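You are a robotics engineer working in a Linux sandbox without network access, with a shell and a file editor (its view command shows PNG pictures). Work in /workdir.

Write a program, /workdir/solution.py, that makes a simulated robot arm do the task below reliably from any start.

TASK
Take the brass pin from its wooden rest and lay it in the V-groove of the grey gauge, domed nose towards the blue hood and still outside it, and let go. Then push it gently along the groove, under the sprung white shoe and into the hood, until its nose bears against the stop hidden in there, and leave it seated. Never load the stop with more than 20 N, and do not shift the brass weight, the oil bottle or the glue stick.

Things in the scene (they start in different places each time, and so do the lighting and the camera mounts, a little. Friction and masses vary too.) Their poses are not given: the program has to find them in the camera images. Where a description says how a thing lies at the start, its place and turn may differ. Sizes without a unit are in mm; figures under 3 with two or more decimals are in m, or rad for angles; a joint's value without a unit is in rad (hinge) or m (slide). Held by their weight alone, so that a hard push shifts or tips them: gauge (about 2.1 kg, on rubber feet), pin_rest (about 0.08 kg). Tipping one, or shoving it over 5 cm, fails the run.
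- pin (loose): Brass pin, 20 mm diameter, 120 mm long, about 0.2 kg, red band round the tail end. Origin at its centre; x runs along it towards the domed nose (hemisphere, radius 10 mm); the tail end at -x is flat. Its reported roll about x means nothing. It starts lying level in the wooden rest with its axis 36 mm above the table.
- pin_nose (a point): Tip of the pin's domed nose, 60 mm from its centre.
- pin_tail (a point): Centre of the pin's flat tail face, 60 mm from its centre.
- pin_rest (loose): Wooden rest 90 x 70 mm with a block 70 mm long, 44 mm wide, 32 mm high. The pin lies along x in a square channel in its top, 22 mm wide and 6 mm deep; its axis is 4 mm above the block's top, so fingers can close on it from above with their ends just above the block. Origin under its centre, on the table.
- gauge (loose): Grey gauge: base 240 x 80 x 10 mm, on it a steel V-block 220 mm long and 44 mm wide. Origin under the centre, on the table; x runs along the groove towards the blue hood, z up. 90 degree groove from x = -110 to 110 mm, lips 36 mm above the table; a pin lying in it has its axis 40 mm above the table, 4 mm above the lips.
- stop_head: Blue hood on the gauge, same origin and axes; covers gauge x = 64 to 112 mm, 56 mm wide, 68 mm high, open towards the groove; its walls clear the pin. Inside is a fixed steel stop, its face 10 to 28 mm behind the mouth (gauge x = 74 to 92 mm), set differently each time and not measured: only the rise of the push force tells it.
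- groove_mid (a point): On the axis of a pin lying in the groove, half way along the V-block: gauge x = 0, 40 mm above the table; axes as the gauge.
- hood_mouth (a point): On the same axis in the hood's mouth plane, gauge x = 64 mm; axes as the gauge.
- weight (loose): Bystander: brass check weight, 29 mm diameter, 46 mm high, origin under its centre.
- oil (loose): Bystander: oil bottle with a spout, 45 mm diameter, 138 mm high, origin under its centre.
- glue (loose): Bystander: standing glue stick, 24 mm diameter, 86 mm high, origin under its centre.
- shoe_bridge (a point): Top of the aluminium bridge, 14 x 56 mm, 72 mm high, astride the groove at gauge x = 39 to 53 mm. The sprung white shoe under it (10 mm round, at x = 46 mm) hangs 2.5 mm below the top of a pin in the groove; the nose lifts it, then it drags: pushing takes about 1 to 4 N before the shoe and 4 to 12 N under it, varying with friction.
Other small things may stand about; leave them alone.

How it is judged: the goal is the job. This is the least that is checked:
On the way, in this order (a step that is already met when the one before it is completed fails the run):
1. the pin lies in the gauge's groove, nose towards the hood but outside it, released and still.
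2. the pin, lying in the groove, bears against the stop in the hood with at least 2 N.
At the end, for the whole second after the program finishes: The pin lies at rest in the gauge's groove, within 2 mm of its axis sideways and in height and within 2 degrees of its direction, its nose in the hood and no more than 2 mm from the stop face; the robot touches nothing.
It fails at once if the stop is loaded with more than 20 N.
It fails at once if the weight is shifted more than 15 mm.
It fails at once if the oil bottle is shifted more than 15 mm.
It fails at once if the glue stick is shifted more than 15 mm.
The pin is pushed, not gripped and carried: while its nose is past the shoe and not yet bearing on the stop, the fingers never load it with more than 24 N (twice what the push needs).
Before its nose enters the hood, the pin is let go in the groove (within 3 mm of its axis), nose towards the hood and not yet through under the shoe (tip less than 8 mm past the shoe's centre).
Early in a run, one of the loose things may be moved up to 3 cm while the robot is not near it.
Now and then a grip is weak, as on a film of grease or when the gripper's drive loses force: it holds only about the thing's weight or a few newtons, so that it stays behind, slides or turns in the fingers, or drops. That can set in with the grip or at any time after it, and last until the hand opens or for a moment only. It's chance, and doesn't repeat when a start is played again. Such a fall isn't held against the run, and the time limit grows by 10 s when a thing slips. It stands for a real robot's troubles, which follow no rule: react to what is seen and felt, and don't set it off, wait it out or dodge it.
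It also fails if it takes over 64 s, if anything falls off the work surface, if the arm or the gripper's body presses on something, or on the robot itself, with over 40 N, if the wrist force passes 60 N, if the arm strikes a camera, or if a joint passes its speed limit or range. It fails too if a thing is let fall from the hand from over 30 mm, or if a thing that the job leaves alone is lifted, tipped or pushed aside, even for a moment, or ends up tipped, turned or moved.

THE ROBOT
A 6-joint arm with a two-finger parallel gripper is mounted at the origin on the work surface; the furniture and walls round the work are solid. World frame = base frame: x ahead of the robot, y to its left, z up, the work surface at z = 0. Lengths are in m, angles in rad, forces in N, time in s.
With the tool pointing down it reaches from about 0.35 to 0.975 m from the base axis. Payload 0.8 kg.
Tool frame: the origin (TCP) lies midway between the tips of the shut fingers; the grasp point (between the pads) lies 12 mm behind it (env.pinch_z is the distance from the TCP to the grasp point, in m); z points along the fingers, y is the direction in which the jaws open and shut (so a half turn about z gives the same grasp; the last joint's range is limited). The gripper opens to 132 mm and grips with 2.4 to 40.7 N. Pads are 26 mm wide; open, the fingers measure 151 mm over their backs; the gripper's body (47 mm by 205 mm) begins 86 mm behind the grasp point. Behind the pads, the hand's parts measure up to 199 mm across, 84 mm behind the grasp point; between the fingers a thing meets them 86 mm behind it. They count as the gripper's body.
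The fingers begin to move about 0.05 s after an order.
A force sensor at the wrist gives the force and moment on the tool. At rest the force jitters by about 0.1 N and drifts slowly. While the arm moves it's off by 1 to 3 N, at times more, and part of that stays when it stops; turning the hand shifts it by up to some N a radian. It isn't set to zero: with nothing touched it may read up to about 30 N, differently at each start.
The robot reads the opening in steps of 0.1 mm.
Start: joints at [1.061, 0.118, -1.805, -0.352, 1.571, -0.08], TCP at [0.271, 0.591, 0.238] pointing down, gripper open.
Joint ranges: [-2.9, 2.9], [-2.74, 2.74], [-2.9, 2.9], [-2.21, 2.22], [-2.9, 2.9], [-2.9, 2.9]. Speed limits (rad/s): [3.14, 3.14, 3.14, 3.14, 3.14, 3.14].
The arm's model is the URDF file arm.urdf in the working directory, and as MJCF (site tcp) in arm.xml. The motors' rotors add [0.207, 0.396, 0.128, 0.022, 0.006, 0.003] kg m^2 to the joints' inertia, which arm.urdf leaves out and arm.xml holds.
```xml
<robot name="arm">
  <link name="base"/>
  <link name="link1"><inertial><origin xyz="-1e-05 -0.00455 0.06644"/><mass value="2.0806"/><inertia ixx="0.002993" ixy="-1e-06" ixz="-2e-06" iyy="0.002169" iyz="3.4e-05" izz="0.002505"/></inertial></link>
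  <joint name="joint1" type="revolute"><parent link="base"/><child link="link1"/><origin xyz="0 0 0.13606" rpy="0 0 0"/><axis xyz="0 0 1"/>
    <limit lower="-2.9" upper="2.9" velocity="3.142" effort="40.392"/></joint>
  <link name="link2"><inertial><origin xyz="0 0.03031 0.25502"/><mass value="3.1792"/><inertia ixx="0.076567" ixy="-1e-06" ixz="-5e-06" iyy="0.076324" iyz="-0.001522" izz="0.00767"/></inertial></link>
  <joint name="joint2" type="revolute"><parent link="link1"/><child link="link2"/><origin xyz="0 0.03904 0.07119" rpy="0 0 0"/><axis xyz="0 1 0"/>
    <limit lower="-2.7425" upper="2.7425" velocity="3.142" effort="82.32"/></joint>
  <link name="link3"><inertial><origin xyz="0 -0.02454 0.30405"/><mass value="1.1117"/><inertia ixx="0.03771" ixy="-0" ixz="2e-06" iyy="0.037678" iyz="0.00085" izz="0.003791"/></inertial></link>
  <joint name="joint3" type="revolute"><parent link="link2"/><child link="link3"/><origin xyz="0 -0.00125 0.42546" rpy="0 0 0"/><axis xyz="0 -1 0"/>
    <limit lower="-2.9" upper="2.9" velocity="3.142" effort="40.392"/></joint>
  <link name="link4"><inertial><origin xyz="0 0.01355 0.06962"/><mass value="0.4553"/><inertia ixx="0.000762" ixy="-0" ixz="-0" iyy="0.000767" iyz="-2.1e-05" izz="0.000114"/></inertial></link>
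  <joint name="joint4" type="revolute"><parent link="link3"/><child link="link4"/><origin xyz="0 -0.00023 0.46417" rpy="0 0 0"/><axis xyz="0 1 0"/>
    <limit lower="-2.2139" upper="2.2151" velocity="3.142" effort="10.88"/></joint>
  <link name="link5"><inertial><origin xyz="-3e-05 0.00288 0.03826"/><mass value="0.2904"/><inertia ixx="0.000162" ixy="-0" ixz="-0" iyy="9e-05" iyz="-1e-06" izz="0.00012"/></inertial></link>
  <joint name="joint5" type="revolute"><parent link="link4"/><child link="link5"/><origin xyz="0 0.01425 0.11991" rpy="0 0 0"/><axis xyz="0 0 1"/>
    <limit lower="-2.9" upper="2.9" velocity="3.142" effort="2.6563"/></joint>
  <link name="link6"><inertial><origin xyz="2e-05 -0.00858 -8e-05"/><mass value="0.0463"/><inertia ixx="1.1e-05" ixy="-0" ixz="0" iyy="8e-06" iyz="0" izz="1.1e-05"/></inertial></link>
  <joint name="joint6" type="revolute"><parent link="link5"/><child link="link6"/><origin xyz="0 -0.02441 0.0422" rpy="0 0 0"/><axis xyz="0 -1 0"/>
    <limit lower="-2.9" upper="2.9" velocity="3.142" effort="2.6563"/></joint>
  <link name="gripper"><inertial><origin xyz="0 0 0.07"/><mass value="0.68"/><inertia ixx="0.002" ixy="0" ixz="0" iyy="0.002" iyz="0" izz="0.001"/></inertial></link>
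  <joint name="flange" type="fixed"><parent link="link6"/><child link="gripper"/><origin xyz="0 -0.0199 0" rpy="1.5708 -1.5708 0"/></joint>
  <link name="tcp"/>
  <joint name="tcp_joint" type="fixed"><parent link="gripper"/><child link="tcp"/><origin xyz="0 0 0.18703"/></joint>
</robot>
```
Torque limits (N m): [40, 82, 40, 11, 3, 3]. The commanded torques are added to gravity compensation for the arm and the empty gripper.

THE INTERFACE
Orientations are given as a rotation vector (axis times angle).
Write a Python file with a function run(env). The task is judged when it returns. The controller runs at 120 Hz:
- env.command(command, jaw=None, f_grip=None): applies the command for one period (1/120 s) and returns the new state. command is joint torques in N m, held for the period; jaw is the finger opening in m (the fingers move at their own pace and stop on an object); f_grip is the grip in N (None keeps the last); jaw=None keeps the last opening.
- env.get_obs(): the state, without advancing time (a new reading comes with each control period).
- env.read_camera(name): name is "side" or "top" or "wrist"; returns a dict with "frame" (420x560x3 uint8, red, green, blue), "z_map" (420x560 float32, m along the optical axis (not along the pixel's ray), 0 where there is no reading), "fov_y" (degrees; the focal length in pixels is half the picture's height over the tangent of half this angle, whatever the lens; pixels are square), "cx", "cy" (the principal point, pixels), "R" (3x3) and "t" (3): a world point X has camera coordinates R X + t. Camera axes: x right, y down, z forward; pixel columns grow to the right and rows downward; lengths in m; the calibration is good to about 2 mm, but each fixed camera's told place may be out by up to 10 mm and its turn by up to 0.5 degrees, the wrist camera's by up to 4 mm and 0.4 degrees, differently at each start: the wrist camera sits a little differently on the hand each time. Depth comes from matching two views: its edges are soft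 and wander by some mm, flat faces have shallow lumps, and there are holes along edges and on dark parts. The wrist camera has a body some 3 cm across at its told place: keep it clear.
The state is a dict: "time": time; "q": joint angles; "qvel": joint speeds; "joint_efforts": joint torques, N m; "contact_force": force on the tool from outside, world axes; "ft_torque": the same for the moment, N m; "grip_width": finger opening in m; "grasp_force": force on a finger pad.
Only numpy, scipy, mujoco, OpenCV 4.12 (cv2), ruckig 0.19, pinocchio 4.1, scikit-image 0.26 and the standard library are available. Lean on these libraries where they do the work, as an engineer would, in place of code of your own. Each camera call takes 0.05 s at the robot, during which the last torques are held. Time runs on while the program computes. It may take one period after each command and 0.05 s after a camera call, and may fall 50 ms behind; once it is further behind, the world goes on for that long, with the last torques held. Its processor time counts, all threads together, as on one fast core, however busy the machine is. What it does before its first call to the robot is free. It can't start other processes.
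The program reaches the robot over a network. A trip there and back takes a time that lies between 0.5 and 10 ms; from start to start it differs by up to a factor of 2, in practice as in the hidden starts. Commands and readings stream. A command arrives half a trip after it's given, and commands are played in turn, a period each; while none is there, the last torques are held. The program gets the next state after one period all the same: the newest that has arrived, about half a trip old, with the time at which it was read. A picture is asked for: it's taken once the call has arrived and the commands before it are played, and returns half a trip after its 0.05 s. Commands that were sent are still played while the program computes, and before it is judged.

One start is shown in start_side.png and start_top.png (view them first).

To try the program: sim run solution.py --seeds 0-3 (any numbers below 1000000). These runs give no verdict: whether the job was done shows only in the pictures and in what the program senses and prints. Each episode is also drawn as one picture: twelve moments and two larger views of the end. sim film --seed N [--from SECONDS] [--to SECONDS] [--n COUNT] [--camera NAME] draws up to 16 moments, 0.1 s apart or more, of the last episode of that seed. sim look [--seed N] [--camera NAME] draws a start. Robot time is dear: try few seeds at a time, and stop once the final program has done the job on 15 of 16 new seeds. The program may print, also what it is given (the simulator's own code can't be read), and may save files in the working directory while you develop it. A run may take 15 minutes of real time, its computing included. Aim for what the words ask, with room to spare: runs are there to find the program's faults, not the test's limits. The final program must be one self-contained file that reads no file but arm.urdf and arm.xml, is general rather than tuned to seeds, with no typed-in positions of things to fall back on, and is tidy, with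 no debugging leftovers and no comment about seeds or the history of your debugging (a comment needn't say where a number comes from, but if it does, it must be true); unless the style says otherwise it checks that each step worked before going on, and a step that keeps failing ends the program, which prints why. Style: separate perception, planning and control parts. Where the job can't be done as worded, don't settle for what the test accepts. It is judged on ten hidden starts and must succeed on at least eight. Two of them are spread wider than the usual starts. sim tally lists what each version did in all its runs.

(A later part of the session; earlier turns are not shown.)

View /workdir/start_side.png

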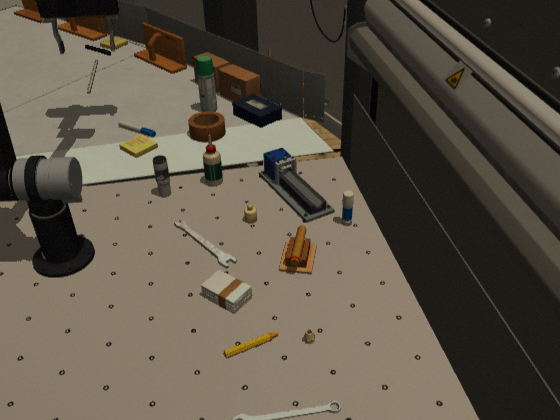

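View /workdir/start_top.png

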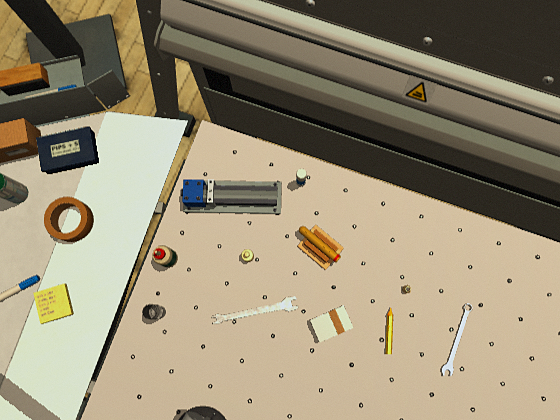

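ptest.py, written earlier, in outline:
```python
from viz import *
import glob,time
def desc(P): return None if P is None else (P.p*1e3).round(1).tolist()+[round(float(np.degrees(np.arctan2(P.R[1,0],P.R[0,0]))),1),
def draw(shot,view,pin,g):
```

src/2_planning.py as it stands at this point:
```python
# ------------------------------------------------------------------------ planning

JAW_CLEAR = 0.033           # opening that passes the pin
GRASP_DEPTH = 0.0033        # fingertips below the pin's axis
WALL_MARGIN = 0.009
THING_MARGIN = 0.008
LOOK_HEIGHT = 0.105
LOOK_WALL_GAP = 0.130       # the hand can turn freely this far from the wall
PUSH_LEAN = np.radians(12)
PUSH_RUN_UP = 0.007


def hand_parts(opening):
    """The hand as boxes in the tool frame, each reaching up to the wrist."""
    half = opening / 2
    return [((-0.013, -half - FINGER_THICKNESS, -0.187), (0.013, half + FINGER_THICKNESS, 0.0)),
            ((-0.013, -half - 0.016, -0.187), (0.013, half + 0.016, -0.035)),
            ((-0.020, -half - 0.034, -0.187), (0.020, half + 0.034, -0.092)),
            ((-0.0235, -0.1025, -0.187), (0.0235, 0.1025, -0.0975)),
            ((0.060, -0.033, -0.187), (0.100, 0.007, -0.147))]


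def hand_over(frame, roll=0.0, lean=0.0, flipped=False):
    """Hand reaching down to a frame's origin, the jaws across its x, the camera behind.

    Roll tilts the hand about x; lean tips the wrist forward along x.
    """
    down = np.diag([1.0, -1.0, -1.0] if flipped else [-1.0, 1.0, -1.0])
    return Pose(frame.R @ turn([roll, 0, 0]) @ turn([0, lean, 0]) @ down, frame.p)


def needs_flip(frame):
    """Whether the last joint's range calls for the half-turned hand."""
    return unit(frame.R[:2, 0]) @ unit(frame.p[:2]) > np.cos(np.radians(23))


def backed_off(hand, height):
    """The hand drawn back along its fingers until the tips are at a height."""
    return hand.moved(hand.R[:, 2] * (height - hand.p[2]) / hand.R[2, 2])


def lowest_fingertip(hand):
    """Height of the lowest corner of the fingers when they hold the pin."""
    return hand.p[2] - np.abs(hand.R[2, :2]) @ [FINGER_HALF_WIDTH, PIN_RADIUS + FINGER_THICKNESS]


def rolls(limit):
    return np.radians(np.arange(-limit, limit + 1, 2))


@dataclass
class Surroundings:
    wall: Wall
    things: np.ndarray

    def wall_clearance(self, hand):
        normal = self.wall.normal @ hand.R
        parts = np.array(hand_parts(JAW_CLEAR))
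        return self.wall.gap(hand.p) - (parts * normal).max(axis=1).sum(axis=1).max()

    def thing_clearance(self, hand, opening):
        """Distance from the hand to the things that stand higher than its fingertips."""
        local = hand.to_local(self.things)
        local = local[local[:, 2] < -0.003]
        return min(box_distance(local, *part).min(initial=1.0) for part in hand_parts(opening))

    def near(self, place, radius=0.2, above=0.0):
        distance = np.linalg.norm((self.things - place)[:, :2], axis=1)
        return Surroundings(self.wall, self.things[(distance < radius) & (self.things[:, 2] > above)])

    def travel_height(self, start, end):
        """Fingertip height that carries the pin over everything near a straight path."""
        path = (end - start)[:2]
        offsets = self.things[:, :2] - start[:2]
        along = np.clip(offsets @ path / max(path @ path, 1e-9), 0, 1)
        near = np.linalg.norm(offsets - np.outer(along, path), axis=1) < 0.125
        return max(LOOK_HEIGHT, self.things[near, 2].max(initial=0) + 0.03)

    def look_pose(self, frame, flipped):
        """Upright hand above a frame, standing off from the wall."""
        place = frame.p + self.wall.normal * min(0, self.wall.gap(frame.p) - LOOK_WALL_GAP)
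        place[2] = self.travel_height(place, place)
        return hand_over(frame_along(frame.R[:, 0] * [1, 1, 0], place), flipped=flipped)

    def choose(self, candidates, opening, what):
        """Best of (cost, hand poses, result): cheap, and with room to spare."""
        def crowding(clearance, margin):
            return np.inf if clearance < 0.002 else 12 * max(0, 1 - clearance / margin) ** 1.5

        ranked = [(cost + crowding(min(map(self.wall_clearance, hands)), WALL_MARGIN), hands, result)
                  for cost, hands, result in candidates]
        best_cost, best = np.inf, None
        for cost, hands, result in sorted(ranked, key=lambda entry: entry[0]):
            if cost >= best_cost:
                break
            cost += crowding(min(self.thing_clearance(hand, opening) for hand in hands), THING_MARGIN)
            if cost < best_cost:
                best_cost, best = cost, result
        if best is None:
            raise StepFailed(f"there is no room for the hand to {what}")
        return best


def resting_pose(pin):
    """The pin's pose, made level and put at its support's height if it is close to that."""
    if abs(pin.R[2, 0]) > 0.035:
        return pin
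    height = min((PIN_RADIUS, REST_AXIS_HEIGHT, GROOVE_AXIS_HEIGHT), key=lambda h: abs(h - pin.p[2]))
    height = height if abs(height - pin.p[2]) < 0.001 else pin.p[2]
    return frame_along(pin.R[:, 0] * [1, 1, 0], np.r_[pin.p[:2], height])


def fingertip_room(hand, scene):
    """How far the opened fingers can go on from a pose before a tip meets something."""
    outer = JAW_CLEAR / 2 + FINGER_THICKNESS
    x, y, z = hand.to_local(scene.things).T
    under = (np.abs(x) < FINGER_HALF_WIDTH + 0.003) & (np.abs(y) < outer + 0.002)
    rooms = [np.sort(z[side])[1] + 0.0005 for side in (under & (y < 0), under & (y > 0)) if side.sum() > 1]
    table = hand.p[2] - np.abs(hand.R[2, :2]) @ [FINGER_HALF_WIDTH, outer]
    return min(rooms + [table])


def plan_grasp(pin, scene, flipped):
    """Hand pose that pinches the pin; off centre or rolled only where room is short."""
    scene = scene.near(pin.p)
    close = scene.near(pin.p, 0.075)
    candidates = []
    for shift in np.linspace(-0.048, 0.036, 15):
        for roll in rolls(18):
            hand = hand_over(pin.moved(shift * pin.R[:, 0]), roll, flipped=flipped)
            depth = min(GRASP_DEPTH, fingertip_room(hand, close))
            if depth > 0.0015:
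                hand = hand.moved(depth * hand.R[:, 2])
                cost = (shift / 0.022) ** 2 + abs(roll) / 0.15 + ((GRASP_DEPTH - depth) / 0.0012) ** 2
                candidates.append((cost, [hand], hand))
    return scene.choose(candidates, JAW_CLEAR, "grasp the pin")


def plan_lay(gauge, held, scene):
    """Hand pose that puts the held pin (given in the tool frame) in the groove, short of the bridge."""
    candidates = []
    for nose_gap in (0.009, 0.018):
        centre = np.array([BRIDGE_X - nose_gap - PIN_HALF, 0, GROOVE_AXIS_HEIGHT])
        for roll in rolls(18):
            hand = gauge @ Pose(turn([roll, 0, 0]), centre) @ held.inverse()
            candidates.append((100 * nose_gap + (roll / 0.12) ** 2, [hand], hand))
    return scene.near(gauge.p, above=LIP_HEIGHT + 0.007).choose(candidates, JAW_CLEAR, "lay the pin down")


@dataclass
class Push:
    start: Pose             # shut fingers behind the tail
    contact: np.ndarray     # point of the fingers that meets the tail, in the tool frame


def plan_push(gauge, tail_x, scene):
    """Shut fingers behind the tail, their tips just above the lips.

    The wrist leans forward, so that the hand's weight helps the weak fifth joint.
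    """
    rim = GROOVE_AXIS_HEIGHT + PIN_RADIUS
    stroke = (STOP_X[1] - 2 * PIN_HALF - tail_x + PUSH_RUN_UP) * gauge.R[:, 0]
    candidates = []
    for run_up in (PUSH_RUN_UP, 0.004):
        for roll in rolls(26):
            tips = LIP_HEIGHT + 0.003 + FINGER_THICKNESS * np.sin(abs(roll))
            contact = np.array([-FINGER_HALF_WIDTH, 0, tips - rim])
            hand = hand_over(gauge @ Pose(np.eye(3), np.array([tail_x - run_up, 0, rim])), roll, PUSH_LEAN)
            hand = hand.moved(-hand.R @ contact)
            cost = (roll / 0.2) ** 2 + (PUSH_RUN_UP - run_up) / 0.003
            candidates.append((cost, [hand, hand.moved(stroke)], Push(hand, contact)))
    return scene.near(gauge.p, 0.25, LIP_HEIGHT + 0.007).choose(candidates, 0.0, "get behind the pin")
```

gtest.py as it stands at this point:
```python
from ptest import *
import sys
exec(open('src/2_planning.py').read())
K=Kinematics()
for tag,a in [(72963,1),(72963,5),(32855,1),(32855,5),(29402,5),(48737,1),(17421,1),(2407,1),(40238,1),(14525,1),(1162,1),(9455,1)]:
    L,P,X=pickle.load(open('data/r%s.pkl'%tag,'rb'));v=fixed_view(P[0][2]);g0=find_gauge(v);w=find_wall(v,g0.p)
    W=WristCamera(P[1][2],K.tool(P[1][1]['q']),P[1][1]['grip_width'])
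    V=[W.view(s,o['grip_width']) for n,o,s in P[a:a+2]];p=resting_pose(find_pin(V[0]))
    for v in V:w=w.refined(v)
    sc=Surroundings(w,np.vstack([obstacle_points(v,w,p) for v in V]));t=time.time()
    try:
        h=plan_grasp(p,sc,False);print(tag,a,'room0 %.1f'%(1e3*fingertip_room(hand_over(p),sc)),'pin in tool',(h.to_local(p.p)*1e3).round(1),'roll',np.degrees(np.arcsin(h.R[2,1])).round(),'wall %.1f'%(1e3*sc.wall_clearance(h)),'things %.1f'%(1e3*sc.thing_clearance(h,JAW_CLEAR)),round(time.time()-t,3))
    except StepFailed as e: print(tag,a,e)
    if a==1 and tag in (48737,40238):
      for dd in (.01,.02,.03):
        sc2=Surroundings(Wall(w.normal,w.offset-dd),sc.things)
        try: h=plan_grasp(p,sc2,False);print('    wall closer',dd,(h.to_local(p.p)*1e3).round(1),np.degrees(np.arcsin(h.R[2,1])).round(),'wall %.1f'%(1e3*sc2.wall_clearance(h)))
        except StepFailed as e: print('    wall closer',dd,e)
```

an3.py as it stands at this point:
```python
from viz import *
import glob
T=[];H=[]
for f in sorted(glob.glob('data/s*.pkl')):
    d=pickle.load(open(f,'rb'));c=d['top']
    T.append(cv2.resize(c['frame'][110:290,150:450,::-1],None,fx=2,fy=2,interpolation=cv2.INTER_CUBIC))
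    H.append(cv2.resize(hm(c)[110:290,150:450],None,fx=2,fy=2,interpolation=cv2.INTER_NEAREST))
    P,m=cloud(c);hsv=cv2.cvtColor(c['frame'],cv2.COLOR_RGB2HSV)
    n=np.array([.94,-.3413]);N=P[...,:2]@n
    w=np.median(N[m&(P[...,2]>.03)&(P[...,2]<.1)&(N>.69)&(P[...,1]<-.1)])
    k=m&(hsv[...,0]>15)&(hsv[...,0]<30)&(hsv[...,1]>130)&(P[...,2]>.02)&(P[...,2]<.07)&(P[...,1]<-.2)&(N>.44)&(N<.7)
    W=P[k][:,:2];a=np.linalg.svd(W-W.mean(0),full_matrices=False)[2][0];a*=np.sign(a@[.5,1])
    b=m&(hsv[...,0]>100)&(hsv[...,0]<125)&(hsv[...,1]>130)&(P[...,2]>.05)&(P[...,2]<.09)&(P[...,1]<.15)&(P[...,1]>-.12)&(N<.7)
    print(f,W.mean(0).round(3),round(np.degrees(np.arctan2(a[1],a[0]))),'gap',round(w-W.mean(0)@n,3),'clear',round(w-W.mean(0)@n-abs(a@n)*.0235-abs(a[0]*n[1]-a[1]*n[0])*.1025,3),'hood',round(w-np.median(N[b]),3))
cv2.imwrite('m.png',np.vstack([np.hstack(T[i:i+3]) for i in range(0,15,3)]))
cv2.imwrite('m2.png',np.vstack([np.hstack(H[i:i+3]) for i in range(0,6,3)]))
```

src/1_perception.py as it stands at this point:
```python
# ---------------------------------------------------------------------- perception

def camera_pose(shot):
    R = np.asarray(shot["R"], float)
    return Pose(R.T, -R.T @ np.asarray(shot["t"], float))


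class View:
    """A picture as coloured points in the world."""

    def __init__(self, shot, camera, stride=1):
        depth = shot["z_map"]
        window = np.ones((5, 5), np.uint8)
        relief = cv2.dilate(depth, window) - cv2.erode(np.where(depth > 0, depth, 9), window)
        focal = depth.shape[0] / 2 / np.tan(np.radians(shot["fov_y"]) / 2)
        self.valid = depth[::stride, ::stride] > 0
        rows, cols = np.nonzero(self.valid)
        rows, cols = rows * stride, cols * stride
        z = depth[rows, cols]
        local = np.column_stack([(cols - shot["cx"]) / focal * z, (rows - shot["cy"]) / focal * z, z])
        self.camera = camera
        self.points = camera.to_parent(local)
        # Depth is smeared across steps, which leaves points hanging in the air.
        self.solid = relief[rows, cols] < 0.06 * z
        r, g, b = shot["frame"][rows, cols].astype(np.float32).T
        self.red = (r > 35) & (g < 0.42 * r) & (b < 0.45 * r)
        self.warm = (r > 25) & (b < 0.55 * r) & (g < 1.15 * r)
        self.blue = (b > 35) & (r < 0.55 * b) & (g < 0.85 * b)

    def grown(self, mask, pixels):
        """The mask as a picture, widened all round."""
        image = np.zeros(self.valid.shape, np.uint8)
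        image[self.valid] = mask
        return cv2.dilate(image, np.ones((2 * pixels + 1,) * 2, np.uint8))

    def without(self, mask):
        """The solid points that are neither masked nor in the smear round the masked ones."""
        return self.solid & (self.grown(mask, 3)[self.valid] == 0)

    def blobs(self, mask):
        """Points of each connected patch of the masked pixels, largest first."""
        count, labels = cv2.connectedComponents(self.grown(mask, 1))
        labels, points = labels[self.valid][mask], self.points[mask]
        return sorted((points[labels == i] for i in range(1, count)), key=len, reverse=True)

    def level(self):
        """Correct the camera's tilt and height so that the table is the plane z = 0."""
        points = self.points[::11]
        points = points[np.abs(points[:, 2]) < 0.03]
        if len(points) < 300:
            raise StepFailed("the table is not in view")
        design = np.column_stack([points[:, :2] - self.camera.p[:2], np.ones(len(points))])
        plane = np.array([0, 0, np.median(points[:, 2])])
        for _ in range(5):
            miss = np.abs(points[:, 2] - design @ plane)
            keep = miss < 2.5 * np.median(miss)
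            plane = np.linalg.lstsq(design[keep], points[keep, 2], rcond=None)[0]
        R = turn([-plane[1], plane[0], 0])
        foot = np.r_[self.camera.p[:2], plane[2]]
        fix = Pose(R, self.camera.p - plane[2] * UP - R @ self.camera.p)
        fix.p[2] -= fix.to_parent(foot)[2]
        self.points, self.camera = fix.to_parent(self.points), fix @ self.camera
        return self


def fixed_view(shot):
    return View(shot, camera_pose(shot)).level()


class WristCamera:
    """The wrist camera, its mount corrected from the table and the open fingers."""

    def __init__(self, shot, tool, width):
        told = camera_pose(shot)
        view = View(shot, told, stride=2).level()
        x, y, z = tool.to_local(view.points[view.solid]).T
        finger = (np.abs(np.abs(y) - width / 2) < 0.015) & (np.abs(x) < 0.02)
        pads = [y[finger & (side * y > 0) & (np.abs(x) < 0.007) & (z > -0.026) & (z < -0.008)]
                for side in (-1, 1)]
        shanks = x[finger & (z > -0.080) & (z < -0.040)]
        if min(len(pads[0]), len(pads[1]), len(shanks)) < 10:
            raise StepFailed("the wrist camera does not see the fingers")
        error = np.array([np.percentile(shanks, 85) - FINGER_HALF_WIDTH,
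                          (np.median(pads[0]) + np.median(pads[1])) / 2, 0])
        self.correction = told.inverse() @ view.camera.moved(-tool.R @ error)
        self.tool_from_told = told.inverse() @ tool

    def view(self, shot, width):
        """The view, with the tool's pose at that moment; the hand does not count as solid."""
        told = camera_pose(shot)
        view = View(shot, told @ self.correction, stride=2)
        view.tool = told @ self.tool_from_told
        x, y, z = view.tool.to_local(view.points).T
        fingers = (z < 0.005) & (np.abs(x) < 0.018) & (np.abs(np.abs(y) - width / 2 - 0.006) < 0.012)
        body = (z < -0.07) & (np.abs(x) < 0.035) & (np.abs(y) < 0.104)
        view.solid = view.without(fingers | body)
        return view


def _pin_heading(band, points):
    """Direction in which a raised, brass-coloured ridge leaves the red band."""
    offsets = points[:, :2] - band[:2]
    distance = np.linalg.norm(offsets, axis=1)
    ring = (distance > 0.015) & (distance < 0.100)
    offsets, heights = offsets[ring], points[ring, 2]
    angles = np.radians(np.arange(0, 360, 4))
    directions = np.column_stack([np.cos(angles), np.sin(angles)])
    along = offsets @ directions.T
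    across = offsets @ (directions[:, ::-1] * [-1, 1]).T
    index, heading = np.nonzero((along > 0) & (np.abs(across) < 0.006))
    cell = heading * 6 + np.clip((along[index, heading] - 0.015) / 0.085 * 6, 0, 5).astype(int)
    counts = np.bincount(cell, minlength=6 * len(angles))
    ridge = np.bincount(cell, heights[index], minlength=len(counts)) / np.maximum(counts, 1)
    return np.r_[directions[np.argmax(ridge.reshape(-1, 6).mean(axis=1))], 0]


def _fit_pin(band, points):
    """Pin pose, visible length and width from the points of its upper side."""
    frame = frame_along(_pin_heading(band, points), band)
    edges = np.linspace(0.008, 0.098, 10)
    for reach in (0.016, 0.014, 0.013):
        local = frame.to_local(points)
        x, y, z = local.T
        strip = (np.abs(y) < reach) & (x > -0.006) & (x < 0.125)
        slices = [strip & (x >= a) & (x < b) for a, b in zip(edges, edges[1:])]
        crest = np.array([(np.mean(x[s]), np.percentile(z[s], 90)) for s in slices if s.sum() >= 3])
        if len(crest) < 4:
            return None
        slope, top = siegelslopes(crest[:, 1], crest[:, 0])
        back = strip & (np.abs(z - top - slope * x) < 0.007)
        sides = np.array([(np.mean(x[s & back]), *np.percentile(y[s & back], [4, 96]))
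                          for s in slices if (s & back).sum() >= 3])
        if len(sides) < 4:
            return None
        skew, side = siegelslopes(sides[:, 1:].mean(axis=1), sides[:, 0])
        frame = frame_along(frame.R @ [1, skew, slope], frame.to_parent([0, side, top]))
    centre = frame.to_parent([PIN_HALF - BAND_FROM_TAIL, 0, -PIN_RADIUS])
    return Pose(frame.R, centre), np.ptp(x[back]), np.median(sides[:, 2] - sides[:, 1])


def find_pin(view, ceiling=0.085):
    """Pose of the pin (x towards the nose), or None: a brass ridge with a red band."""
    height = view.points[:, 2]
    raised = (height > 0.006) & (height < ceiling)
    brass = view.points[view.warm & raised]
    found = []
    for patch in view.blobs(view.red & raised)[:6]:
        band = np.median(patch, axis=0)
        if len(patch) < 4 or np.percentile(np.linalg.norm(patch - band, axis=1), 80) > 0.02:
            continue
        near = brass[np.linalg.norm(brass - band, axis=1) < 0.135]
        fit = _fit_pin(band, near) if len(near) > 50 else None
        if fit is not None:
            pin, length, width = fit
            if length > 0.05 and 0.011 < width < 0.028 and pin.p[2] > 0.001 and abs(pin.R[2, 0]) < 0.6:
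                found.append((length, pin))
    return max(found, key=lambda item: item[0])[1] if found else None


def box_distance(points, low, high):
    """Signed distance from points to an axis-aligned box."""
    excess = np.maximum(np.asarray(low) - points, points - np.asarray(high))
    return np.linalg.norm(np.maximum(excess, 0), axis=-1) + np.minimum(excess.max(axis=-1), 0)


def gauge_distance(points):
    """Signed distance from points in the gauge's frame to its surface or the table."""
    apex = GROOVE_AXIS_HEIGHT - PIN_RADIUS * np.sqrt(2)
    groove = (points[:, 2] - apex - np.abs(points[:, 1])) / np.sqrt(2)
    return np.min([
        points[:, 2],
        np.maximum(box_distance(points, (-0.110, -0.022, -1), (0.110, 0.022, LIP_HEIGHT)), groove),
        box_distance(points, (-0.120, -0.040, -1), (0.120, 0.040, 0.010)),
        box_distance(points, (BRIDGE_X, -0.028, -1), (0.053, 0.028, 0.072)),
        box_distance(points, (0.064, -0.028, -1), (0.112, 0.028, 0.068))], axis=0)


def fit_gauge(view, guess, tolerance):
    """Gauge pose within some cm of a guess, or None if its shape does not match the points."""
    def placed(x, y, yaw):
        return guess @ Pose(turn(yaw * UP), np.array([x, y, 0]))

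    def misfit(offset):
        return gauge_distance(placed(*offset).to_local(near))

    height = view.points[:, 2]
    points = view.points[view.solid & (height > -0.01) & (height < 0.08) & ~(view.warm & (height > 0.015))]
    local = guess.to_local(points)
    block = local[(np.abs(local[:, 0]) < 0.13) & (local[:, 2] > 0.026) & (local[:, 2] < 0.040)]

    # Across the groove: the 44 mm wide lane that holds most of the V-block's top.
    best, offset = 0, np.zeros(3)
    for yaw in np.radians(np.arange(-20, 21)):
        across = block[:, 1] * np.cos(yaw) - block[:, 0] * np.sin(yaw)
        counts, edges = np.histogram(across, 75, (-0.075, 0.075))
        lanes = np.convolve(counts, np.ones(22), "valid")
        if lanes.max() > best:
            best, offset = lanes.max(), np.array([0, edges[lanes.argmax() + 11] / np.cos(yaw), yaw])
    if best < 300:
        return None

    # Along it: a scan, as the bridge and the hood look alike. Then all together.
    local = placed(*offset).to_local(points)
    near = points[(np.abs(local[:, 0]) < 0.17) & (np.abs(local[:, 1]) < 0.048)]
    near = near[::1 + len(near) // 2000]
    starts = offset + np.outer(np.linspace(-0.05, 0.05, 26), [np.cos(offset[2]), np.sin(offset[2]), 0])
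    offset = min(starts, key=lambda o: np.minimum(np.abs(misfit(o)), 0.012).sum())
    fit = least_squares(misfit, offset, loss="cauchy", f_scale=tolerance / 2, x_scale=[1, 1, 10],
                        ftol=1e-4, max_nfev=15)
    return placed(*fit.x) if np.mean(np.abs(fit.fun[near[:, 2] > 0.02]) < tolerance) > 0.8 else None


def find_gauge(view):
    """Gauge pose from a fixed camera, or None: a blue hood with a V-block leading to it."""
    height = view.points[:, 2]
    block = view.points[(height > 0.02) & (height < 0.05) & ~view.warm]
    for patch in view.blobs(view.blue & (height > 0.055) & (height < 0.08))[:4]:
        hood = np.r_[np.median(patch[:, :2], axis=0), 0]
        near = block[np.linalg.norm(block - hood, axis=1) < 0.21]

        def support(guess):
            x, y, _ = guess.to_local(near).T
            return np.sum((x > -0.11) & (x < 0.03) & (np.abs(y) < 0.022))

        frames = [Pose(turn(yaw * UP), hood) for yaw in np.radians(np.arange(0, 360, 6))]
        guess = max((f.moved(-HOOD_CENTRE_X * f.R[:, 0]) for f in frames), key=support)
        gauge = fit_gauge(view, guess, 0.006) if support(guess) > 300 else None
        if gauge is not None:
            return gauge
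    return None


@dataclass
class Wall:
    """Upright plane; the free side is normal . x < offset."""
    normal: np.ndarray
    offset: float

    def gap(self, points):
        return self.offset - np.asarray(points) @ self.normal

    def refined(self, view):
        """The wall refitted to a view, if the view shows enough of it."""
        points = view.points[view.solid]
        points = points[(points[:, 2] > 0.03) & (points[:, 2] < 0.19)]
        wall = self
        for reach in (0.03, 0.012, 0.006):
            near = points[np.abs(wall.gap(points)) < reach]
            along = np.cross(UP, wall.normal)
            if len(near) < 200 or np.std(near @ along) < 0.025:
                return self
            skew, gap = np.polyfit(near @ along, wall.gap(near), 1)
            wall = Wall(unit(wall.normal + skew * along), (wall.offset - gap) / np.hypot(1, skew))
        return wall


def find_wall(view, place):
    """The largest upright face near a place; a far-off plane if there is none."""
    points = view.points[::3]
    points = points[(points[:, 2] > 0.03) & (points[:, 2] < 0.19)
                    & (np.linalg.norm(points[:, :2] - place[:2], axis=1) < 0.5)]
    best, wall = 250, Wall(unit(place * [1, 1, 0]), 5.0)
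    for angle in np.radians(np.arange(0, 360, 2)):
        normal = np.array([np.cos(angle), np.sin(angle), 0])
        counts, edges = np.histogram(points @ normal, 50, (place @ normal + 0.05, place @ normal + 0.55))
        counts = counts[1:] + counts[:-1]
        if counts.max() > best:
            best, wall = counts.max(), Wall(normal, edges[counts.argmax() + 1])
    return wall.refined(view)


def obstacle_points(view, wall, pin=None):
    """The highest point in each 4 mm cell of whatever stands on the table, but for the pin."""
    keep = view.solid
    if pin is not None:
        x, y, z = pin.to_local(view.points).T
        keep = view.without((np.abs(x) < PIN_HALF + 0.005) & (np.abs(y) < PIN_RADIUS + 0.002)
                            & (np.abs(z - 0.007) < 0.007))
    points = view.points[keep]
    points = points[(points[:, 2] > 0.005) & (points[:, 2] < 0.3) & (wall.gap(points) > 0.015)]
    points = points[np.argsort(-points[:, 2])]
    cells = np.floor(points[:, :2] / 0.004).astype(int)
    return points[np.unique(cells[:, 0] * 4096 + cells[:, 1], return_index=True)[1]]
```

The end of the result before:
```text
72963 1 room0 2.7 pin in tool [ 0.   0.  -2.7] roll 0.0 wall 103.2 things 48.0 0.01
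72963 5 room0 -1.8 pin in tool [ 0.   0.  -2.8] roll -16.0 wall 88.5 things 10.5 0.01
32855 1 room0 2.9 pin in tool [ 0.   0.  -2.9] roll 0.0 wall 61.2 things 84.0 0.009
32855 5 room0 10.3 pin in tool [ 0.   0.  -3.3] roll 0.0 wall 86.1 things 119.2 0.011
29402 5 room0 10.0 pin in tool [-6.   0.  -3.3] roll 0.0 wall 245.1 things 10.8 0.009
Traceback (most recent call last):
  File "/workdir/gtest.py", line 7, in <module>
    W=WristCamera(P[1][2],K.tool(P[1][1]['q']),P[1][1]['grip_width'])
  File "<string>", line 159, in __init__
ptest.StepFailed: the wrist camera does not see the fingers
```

```bash
cd /workdir; sed -i 's/np.sort(z\[side\])\[1\] + 0.0005/np.sort(z[side])[1] + DEPTH_NOISE/; s/^WALL_MARGIN/DEPTH_NOISE = 0.0011        # by which the highest points overstate a surface\nWALL_MARGIN/' src/2_planning.py
sed -i "s/;v=fixed_view(P\[0\]\[2\]);g0=find_gauge(v);w=find_wall(v,g0.p)/;v=fixed_view(P[0][2]);w=find_wall(v,np.array([.55,-.1,0]));P=[p for p in P if p[0]!='side']/" gtest.py;  OMP_NUM_THREADS=1 python gtest.py
python - <<'E'
from ptest import *
for f in glob.glob('data/r*.pkl'):
    L,P,X=pickle.load(open(f,'rb'));v=fixed_view(P[0][2]);print(f,[p[0] for p in P[:3]],desc(find_gauge(v)),desc(find_pin(v)))
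L,P,X=pickle.load(open('data/r48737.pkl','rb'));c=P[0][2]
cv2.imwrite('m.png',np.hstack([cv2.resize(a[130:260,300:450],None,fx=5,fy=5,interpolation=0) for a in (c['frame'][...,::-1],hm(c))]))
E
```

View /workdir/m.png

```text
72963 1 room0 3.3 pin in tool [ 0.   0.  -3.3] roll 0.0 wall 103.2 things 47.4 0.01
72963 5 room0 -1.2 pin in tool [ 0.   0.  -3.1] roll -14.0 wall 84.3 things 9.9 0.01
32855 1 room0 3.5 pin in tool [ 0.   0.  -3.3] roll 0.0 wall 61.2 things 83.8 0.01
32855 5 room0 10.9 pin in tool [ 0.   0.  -3.3] roll 0.0 wall 86.1 things 119.2 0.011
29402 5 room0 10.0 pin in tool [-6.   0.  -3.3] roll 0.0 wall 245.1 things 10.8 0.01
48737 1 room0 3.3 pin in tool [-30.    0.   -2.6] roll -2.0 wall 10.2 things 1000.0 0.01
    wall closer 0.01 [-42.   -0.   -2.3] -4.0 wall 9.5
    wall closer 0.02 [-48.    0.   -1.6] -6.0 wall 5.9
    wall closer 0.03 there is no room for the hand to grasp the pin
17421 1 room0 3.5 pin in tool [-18.  -0.  -3.] roll -2.0 wall 9.5 things 109.2 0.01
2407 1 room0 3.7 pin in tool [ 0.   0.  -3.3] roll 0.0 wall 112.6 things 116.1 0.01
40238 1 room0 3.4 pin in tool [ 0.   0.  -3.3] roll 0.0 wall 11.0 things 39.8 0.01
    wall closer 0.01 [-18.    0.   -3.3] 0.0 wall 9.4
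    wall closer 0.02 [-24.   -0.   -2.2] -4.0 wall 8.3
    wall closer 0.03 [-48.   -0.   -2.8] -4.0 wall 9.4
14525 1 room0 3.1 pin in tool [ 0.   0.  -3.1] roll 0.0 wall 52.9 things 1000.0 0.01
1162 1 room0 3.5 pin in tool [ 0.   0.  -3.3] roll 0.0 wall 46.6 things 68.5 0.01
9455 1 room0 3.6 pin in tool [ 0.   0.  -3.3] roll 0.0 wall 38.4 things 65.6 0.01
data/r14525.pkl ['top', 'wrist', 'wrist'] [614.7, -88.5, 0.0, 82.2, 0.0] [479.8, -449.9, 33.3, 11.9, -1.5]
data/r2407.pkl ['top', 'wrist', 'wrist'] [626.7, -75.6, 0.0, 77.0, 0.0] [437.3, -294.4, 31.1, 41.7, 8.2]
data/r32263.pkl ['top', 'wrist', 'wrist'] [571.7, -157.2, 0.0, 71.9, 0.0] [499.1, -446.4, 33.6, 42.9, 1.9]
data/r48737.pkl ['top', 'side', 'wrist'] [624.0, -109.1, 0.0, 72.3, 0.0] None
data/r29402.pkl ['top', 'wrist', 'wrist'] [516.8, -52.8, 0.0, 93.2, 0.0] [521.5, -274.5, 31.7, 45.9, 1.3]
data/r1162.pkl ['top', 'wrist', 'wrist'] [452.4, -94.1, 0.0, 99.4, 0.0] [537.3, -291.8, 31.4, 11.6, -4.2]
data/r9455.pkl ['top', 'wrist', 'wrist'] [534.7, -38.1, 0.0, 105.6, 0.0] [506.1, -293.4, 31.6, 53.3, -4.3]
data/r40238.pkl ['top', 'wrist', 'wrist'] [485.3, -15.6, 0.0, 103.7, 0.0] [556.7, -239.9, 33.0, 52.2, 1.2]
data/r72963.pkl ['top', 'wrist', 'wrist'] [565.6, -159.6, 0.0, 75.7, 0.0] [411.9, -344.9, 33.2, 60.7, -0.3]
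data/r17421.pkl ['top', 'wrist', 'wrist'] [431.0, -144.3, 0.0, 81.2, 0.0] [508.9, -403.8, 35.9, 40.4, 2.0]
data/r32855.pkl ['top', 'wrist', 'wrist'] [536.6, -92.7, 0.0, 87.0, 0.0] [446.3, -386.8, 34.3, 60.9, -0.0]
data/r25050.pkl ['top', 'wrist', 'wrist'] [599.3, -133.0, 0.0, 80.1, 0.0] [401.9, -282.1, 33.8, 64.2, 1.0]
```

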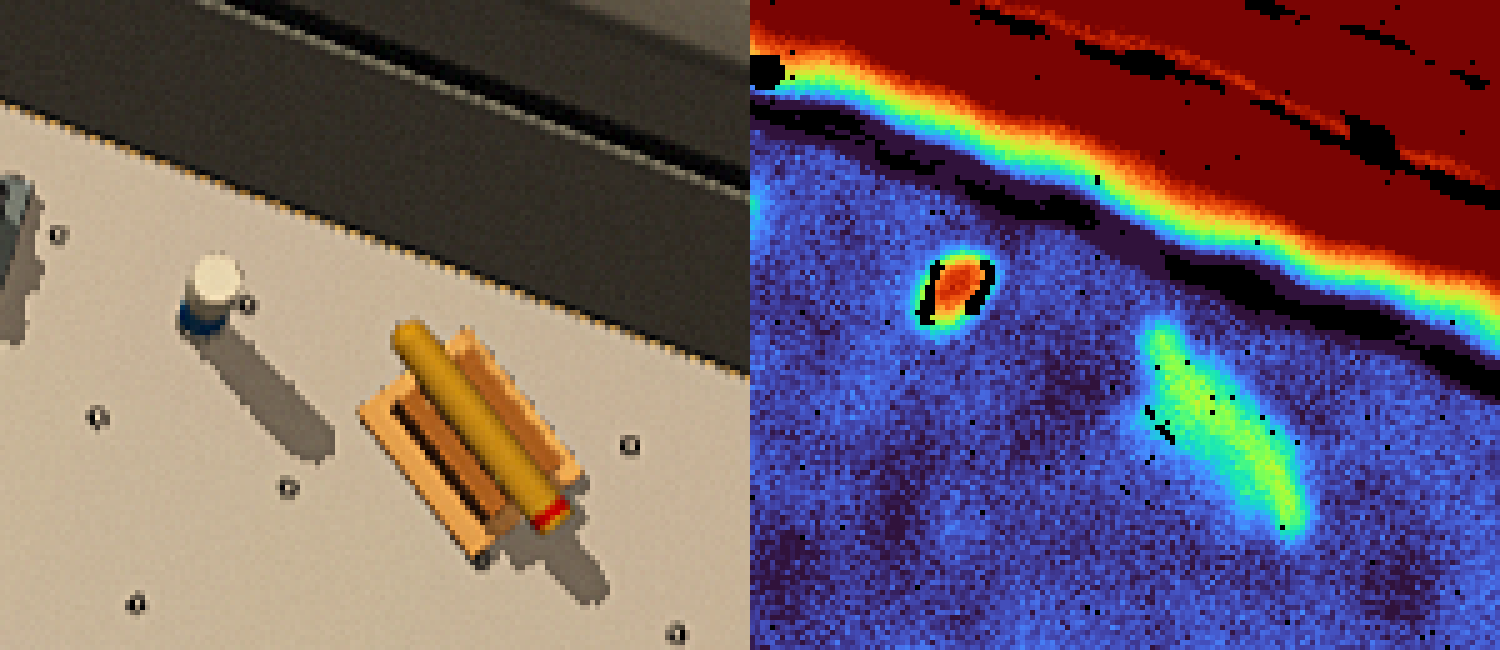

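```bash
cd /workdir; python - <<'E'
from ptest import *
import ptest
L,P,X=pickle.load(open('data/r48737.pkl','rb'));view=fixed_view(P[0][2])
h=view.points[:,2];raised=(h>.006)&(h<.085);brass=view.points[view.warm&raised]
for p in view.blobs(view.red&raised)[:12]:
    b=np.median(p,0);near=brass[np.linalg.norm(brass-b,axis=1)<.135];f=ptest._fit_pin(b,near) if len(near)>50 else None
    print(len(p),b,np.percentile(np.linalg.norm(p-b,axis=1),80).round(3),f and (desc(f[0]),f[1:]))
fr=P[0][2]['frame'];print(fr[230:236,407:413].reshape(-1,3)[::3]);print(fr[215:219,382:387].reshape(-1,3))
E
```

```text
23 [ 0.4633 -0.4799  0.0324] 0.021 ([504.0, -446.2, 30.7, 44.3, 0.3], (np.float64(0.10929409221697048), np.float64(0.014439933237065557)))
15 [0.3914 0.1022 0.0716] 0.013 None
3 [0.5037 0.2767 0.0263] 0.008 ([459.5, 306.7, 35.3, 139.1, -1.5], (np.float64(0.08410406525652973), np.float64(0.011877799243111893)))
2 [0.441  0.3215 0.0234] 0.004 ([482.9, 289.1, 35.9, -34.4, 0.9], (np.float64(0.083330398038637), np.float64(0.012368540117051451)))
1 [0.6594 0.4477 0.0096] 0.0 ([694.4, 421.0, 68.2, 19.1, 6.5], (np.float64(0.06761401190378519), np.float64(0.003899922293003352)))
1 [0.6575 0.4611 0.0066] 0.0 ([685.5, 420.4, 68.4, 13.7, 5.2], (np.float64(0.06750370267851553), np.float64(0.003740632907900132)))
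1 [0.5204 0.2848 0.0268] 0.0 ([469.9, 299.3, 34.9, 140.4, -0.6], (np.float64(0.08216601835881926), np.float64(0.01264532491811847)))
1 [ 0.5068 -0.4161  0.0255] 0.0 ([487.1, -460.1, 30.3, -144.7, -1.3], (np.float64(0.09307165832570653), np.float64(0.013793166950580922)))
1 [0.4919 0.2776 0.0124] 0.0 ([454.7, 316.3, 36.0, 129.4, -0.7], (np.float64(0.0835857340415288), np.float64(0.01113746819204926)))
1 [ 0.4859 -0.4375  0.0101] 0.0 ([532.7, -423.2, 29.7, 31.7, -8.8], (np.float64(0.07431584218747792), np.float64(0.012530234365312531)))
1 [0.4444 0.3094 0.0185] 0.0 ([462.5, 358.5, 34.2, 69.0, -3.5], (np.float64(0.08605753317614526), np.float64(0.009474907544994724)))
[[193 135  13]
 [191  94  10]
 [197 143  25]
 [198  24   0]
 [181  93   4]
 [202   0   0]
 [161  19   0]
 [201  57   6]
 [141   0   0]
 [207 136  19]
 [111   0   0]
 [174 125  28]]
[[ 26  11   2]
 [ 59  30   9]
 [172  94  29]
 [176  96  29]
 [173  94  30]
 [ 24   9   6]
 [ 34  16   2]
 [105  55  16]
 [205 113  37]
 [176  99  31]
 [109  64  25]
 [ 30  14   6]
 [ 35  14   0]
 [131  72  24]
 [190 106  36]
 [229 153  71]
 [117  70  35]
 [ 24   7   0]
 [ 65  33   8]
 [135  71  22]]
```

```bash
cd /workdir; sed -i 's/self.red = .*/self.red = (r > 35) \& (g < 0.3 * r) \& (b < 0.4 * r) \& (r - g > 32)/; s/found.append((length, pin))/found.append((length * len(patch), pin))/' src/1_perception.py
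cat > stress.py <<'E'
from ptest import *
K=Kinematics();tops=[pickle.load(open(f,'rb'))['top'] for f in glob.glob('data/s*.pkl')];wr=[]
for f in glob.glob('data/r*.pkl'):
    L,P,X=pickle.load(open(f,'rb'));tops.append(P[0][2]);P=[p for p in P if p[0]=='wrist']
    W=WristCamera(P[0][2],K.tool(P[0][1]['q']),P[0][1]['grip_width']);wr+=[(W,p[2],p[1]['grip_width']) for i,p in enumerate(P) if not(i and P[i-1][1]['grip_width']>.1 and p[1]['grip_width']<.1)]
def tint(s,g): return dict(s,frame=np.clip(s['frame']*np.array(g),0,255).astype(np.uint8))
def far(a,b,t): return a is None or np.linalg.norm(a.p-b.p)>t
ref=[(find_pin(fixed_view(s)),find_gauge(fixed_view(s))) for s in tops];print('ref missing',sum(a is None or b is None for a,b in ref),len(tops))
def fp(W,s,w): v=W.view(s,w);return find_pin(v,v.tool.p[2]+.05 if abs(w-.02)<.003 else .085)
rw=[fp(*a) for a in wr];print('wrist missing',sum(a is None for a in rw),len(rw))
for g in [(.55,.55,.55),(1.35,1.35,1.35),(1.12,1,.8),(.85,1,1.2),(.9,1.1,.9),(1.05,.9,1.1)]:
    R=[(far(find_pin(v),a,.012),far(find_gauge(v),b,.008)) for s,(a,b) in zip(tops,ref) for v in [fixed_view(tint(s,g))]]
    print(g,'top pin/gauge bad',np.sum(R,0),'wrist bad',sum(far(fp(W,tint(s,g),w),r,.002) for (W,s,w),r in zip(wr,rw) if r))
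E
OMP_NUM_THREADS=1 python stress.py
```

```text
ref missing 0 27
wrist missing 0 74
(0.55, 0.55, 0.55) top pin/gauge bad [0 0] wrist bad 1
(1.35, 1.35, 1.35) top pin/gauge bad [0 0] wrist bad 0
(1.12, 1, 0.8) top pin/gauge bad [0 0] wrist bad 3
(0.85, 1, 1.2) top pin/gauge bad [0 0] wrist bad 7
(0.9, 1.1, 0.9) top pin/gauge bad [0 0] wrist bad 8
(1.05, 0.9, 1.1) top pin/gauge bad [0 0] wrist bad 0
```

```bash
cd /workdir; cat > cols.py <<'E'
from ptest import *
K=Kinematics()
for f in glob.glob('data/r*.pkl'):
    L,P,X=pickle.load(open(f,'rb'));g=find_gauge(fixed_view(P[0][2]));P=[p for p in P if p[0]=='wrist']
    W=WristCamera(P[0][2],K.tool(P[0][1]['q']),P[0][1]['grip_width']);s=P[-1][2];v=W.view(s,P[-1][1]['grip_width']);p=find_pin(v);g=fit_gauge(v,g,.003)
    c=s['frame'][::2,::2][v.valid].astype(float)+.01;x,y,z=p.to_local(v.points).T;k=(x>-.045)&(x<0)&(abs(y)<.007)&(z>.003)&(z<.015)
    q=lambda a:np.percentile(a,[2,50,98]).round(2)
    o=[q(c[k,2]/c[k,0]),q(c[k,1]/c[k,0]),q(c[k,0])]
    if g: x,y,z=g.to_local(v.points).T;k=v.solid&(abs(x)<.1)&(abs(y)>.014)&(abs(y)<.021)&(abs(z-.036)<.003);o.append(q(c[k,2]/c[k,0]))
    print(f,*o)
E
python cols.py
```

```text
data/r14525.pkl [0.3  0.31 0.43] [0.67 0.69 0.93] [108.95 141.01 206.01] [0.79 0.83 0.88]
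data/r2407.pkl [0.35 0.42 0.51] [0.71 0.81 0.95] [210.01 247.01 250.01] [0.91 0.93 0.98]
data/r32263.pkl [0.35 0.37 0.39] [0.73 0.75 0.78] [165.01 200.01 229.81] [0.9  0.93 1.  ]
data/r48737.pkl [0.33 0.35 0.36] [0.69 0.72 0.73] [152.01 207.01 223.11] [0.87 0.9  0.93]
data/r29402.pkl [0.32 0.34 0.36] [0.68 0.7  0.72] [69.05 74.01 81.01] [0.87 0.9  0.96]
data/r1162.pkl [0.28 0.3  0.32] [0.64 0.66 0.7 ] [ 81.09 153.01 188.01] [0.77 0.81 0.86]
data/r9455.pkl [0.28 0.3  0.32] [0.61 0.63 0.65] [ 76.01  86.01 175.01] [0.81 0.84 0.9 ]
data/r40238.pkl [0.31 0.33 0.35] [0.66 0.68 0.7 ] [73.01 82.01 86.01] [0.74 0.83 0.86]
data/r72963.pkl [0.32 0.34 0.38] [0.68 0.7  0.76] [ 80.01 113.01 183.01] [0.83 0.87 0.91]
data/r17421.pkl [0.29 0.32 0.34] [0.68 0.7  0.72] [ 53.01  73.01 112.01] [0.84 0.92 1.  ]
data/r32855.pkl [0.3  0.33 0.34] [0.69 0.71 0.73] [ 67.01  87.01 152.73] [0.89 0.92 0.97]
data/r25050.pkl [0.32 0.36 0.46] [0.67 0.71 0.92] [102.35 198.01 202.01]
```

```bash
cd /workdir; sed -i 's/(b < 0.55 \* r) & (g < 1.15 \* r)/(b < 0.6 * r) \& (g < 1.25 * r)/' src/1_perception.py; OMP_NUM_THREADS=1 python stress.py
cat >> build.sh <<'E'
cat dev.py - > near.py <<'X'

_wc=Surroundings.wall_clearance
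Surroundings.wall_clearance=lambda s,h:_wc(s,h)-0.017
X
E
sh build.sh; sim run near.py --seeds 11;  sim run drop.py --seeds 4,9,10,12 | grep -v -e held
```

```text
ref missing 0 27
wrist missing 0 74
(0.55, 0.55, 0.55) top pin/gauge bad [0 0] wrist bad 1
(1.35, 1.35, 1.35) top pin/gauge bad [0 0] wrist bad 0
(1.12, 1, 0.8) top pin/gauge bad [0 9] wrist bad 20
(0.85, 1, 1.2) top pin/gauge bad [0 0] wrist bad 7
(0.9, 1.1, 0.9) top pin/gauge bad [0 0] wrist bad 8
(1.05, 0.9, 1.1) top pin/gauge bad [0 0] wrist bad 0
seed 11: ran (36.02 s, 0.07 s of it while the program computed)
  peaks (forces smoothed over 0.04 s; joint_speed as a share of its limit): {'wrist_N': 7.48, 'joint_speed': 0.29}
  printed:
       plan grasp the pin roll -6 wall 9.2 things 151.1 z 34.1 s -48
       descend err [-0.6  0.1 -0.2] F [-0.2  0.2  0.2]
       held [-47.1  -0.1  -1.7] [-1.2  1.4]
     14.1 s  pin picked up
       held [-47.   -0.6  -1.7] [-0.6  1.1]
       plan lay the pin down roll -12 wall 8.2 things 102.8 z 38.3 
       descend err [-0.2 -0.5 -1.6] F [-2.5  0.8  3.2]
     22.8 s  pin laid in the groove, nose at x = 31 mm
       plan get behind the pin roll -14 wall 10.9 things 126.3 z 44.3 
       descend err [-0.2 -0.2 -0.4] F [-0.1  0.2  0. ]
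     32.2 s  stop met at x = 78 mm; drag 2.5 N, push 7.6 N
     34.6 s  pin seated, nose seen at x = 76 mm
    log 48737
seed 11 drawn, picture: /workdir/pics/film_37_11.png
1 run
seed 4: ran (45.0 s, 0.07 s of it while the program computed)
  peaks (forces smoothed over 0.04 s; joint_speed as a share of its limit): {'wrist_N': 7.83, 'joint_speed': 0.33}
  printed:
    drop after 3.6
       plan grasp the pin roll 0 wall 107.7 things 47.5 z 32.7 s 0
       descend err [-0.   0.4  0.3] F [-0.2  0.1 -0.3]
     12.6 s  pin picked up
     15.5 s  attempt 1 failed: the pin slipped out of the hand
       plan grasp the pin roll 0 wall 19.1 things 70.7 z 43.0 s 0
       descend err [ 0.2 -0.3 -0.4] F [ 0.4 -0.2 -0. ]
     24.0 s  pin picked up
       plan lay the pin down roll -2 wall 10.0 things 56.4 z 37.0 
       descend err [ 0.6 -0.4 -1. ] F [-2.8  1.2  3.7]
     30.8 s  pin laid in the groove, nose at x = 29 mm
       plan get behind the pin roll -6 wall 11.2 things 122.3 z 42.8 
       descend err [-0.7  0.5  0.1] F [0.1 0.1 0.1]
     41.3 s  stop met at x = 86 mm; drag 2.9 N, push 8.0 N
     43.6 s  pin seated, nose seen at x = 85 mm
    log 72963
seed 9: ran (37.09 s, 0.07 s of it while the program computed)
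  peaks (forces smoothed over 0.04 s; joint_speed as a share of its limit): {'wrist_N': 23.17, 'joint_speed': 0.39}
  printed:
    drop after 6.6
       plan grasp the pin roll 0 wall 125.8 things 105.5 z 32.9 s 0
       descend err [-0.1 -0.1 -0.1] F [ 0.2 -0.   0.1]
     11.9 s  pin picked up
       plan lay the pin down roll 0 wall 82.8 things 56.2 z 36.8 
       descend err [  7.8  -0.4 -12.4] F [-8.2  2.4 18.6]
     17.6 s  the pin met something 12 mm above the groove
     19.2 s  attempt 1 failed: the pin is not seen between the fingers
       plan get behind the pin roll 0 wall 47.0 things 44.7 z 41.8 
       descend err [ 0.3 -0.2 -0.3] F [0.  0.1 0.1]
     33.5 s  stop met at x = 87 mm; drag 3.2 N, push 7.9 N
     35.7 s  pin seated, nose seen at x = 86 mm
    log 32571
seed 10: ran (38.98 s, 0.07 s of it while the program computed)
  peaks (forces smoothed over 0.04 s; joint_speed as a share of its limit): {'wrist_N': 10.72, 'joint_speed': 0.33}
  printed:
    drop after 5.6
       plan grasp the pin roll 0 wall 138.0 things 75.9 z 32.8 s 0
       descend err [ 0.  0. -0.] F [0.2 0.1 0. ]
     12.7 s  pin picked up
       plan lay the pin down roll -8 wall 8.7 things 54.3 z 37.6 
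       descend err [  1.   -3.7 -12.5] F [-1.9  0.5  5.4]
     18.9 s  the pin met something 13 mm above the groove
     20.6 s  attempt 1 failed: the pin is not seen between the fingers
       plan get behind the pin roll -12 wall 8.1 things 19.8 z 43.9 
       descend err [ 0.  -0.3 -0.3] F [ 0.3 -0.1  0.1]
     35.3 s  stop met at x = 83 mm; drag 2.6 N, push 7.5 N
     37.6 s  pin seated, nose seen at x = 83 mm
    log 20755
seed 12: ran (32.3 s, 0.07 s of it while the program computed)
  peaks (forces smoothed over 0.04 s; joint_speed as a share of its limit): {'wrist_N': 7.93, 'joint_speed': 0.32}
  printed:
    drop after 3.3
       plan grasp the pin roll 0 wall 135.9 things 60.5 z 32.7 s 0
       descend err [ 0.1 -0.4 -0.5] F [ 0.1 -0.2  0.2]
     12.2 s  pin picked up
     14.7 s  attempt 1 failed: the pin slipped out of the hand
       plan get behind the pin roll -4 wall 10.5 things 121.2 z 42.5 
       descend err [-0.6 -0.2 -0.2] F [-0.1  0.1  0.1]
     28.7 s  stop met at x = 80 mm; drag 3.2 N, push 8.0 N
     30.9 s  pin seated, nose seen at x = 80 mm
    log 25050
seed 4 drawn, picture: /workdir/pics/film_41_4.png
seed 9 drawn, picture: /workdir/pics/film_41_9.png
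seed 10 drawn, picture: /workdir/pics/film_41_10.png
seed 12 drawn, picture: /workdir/pics/film_41_12.png
4 run
```

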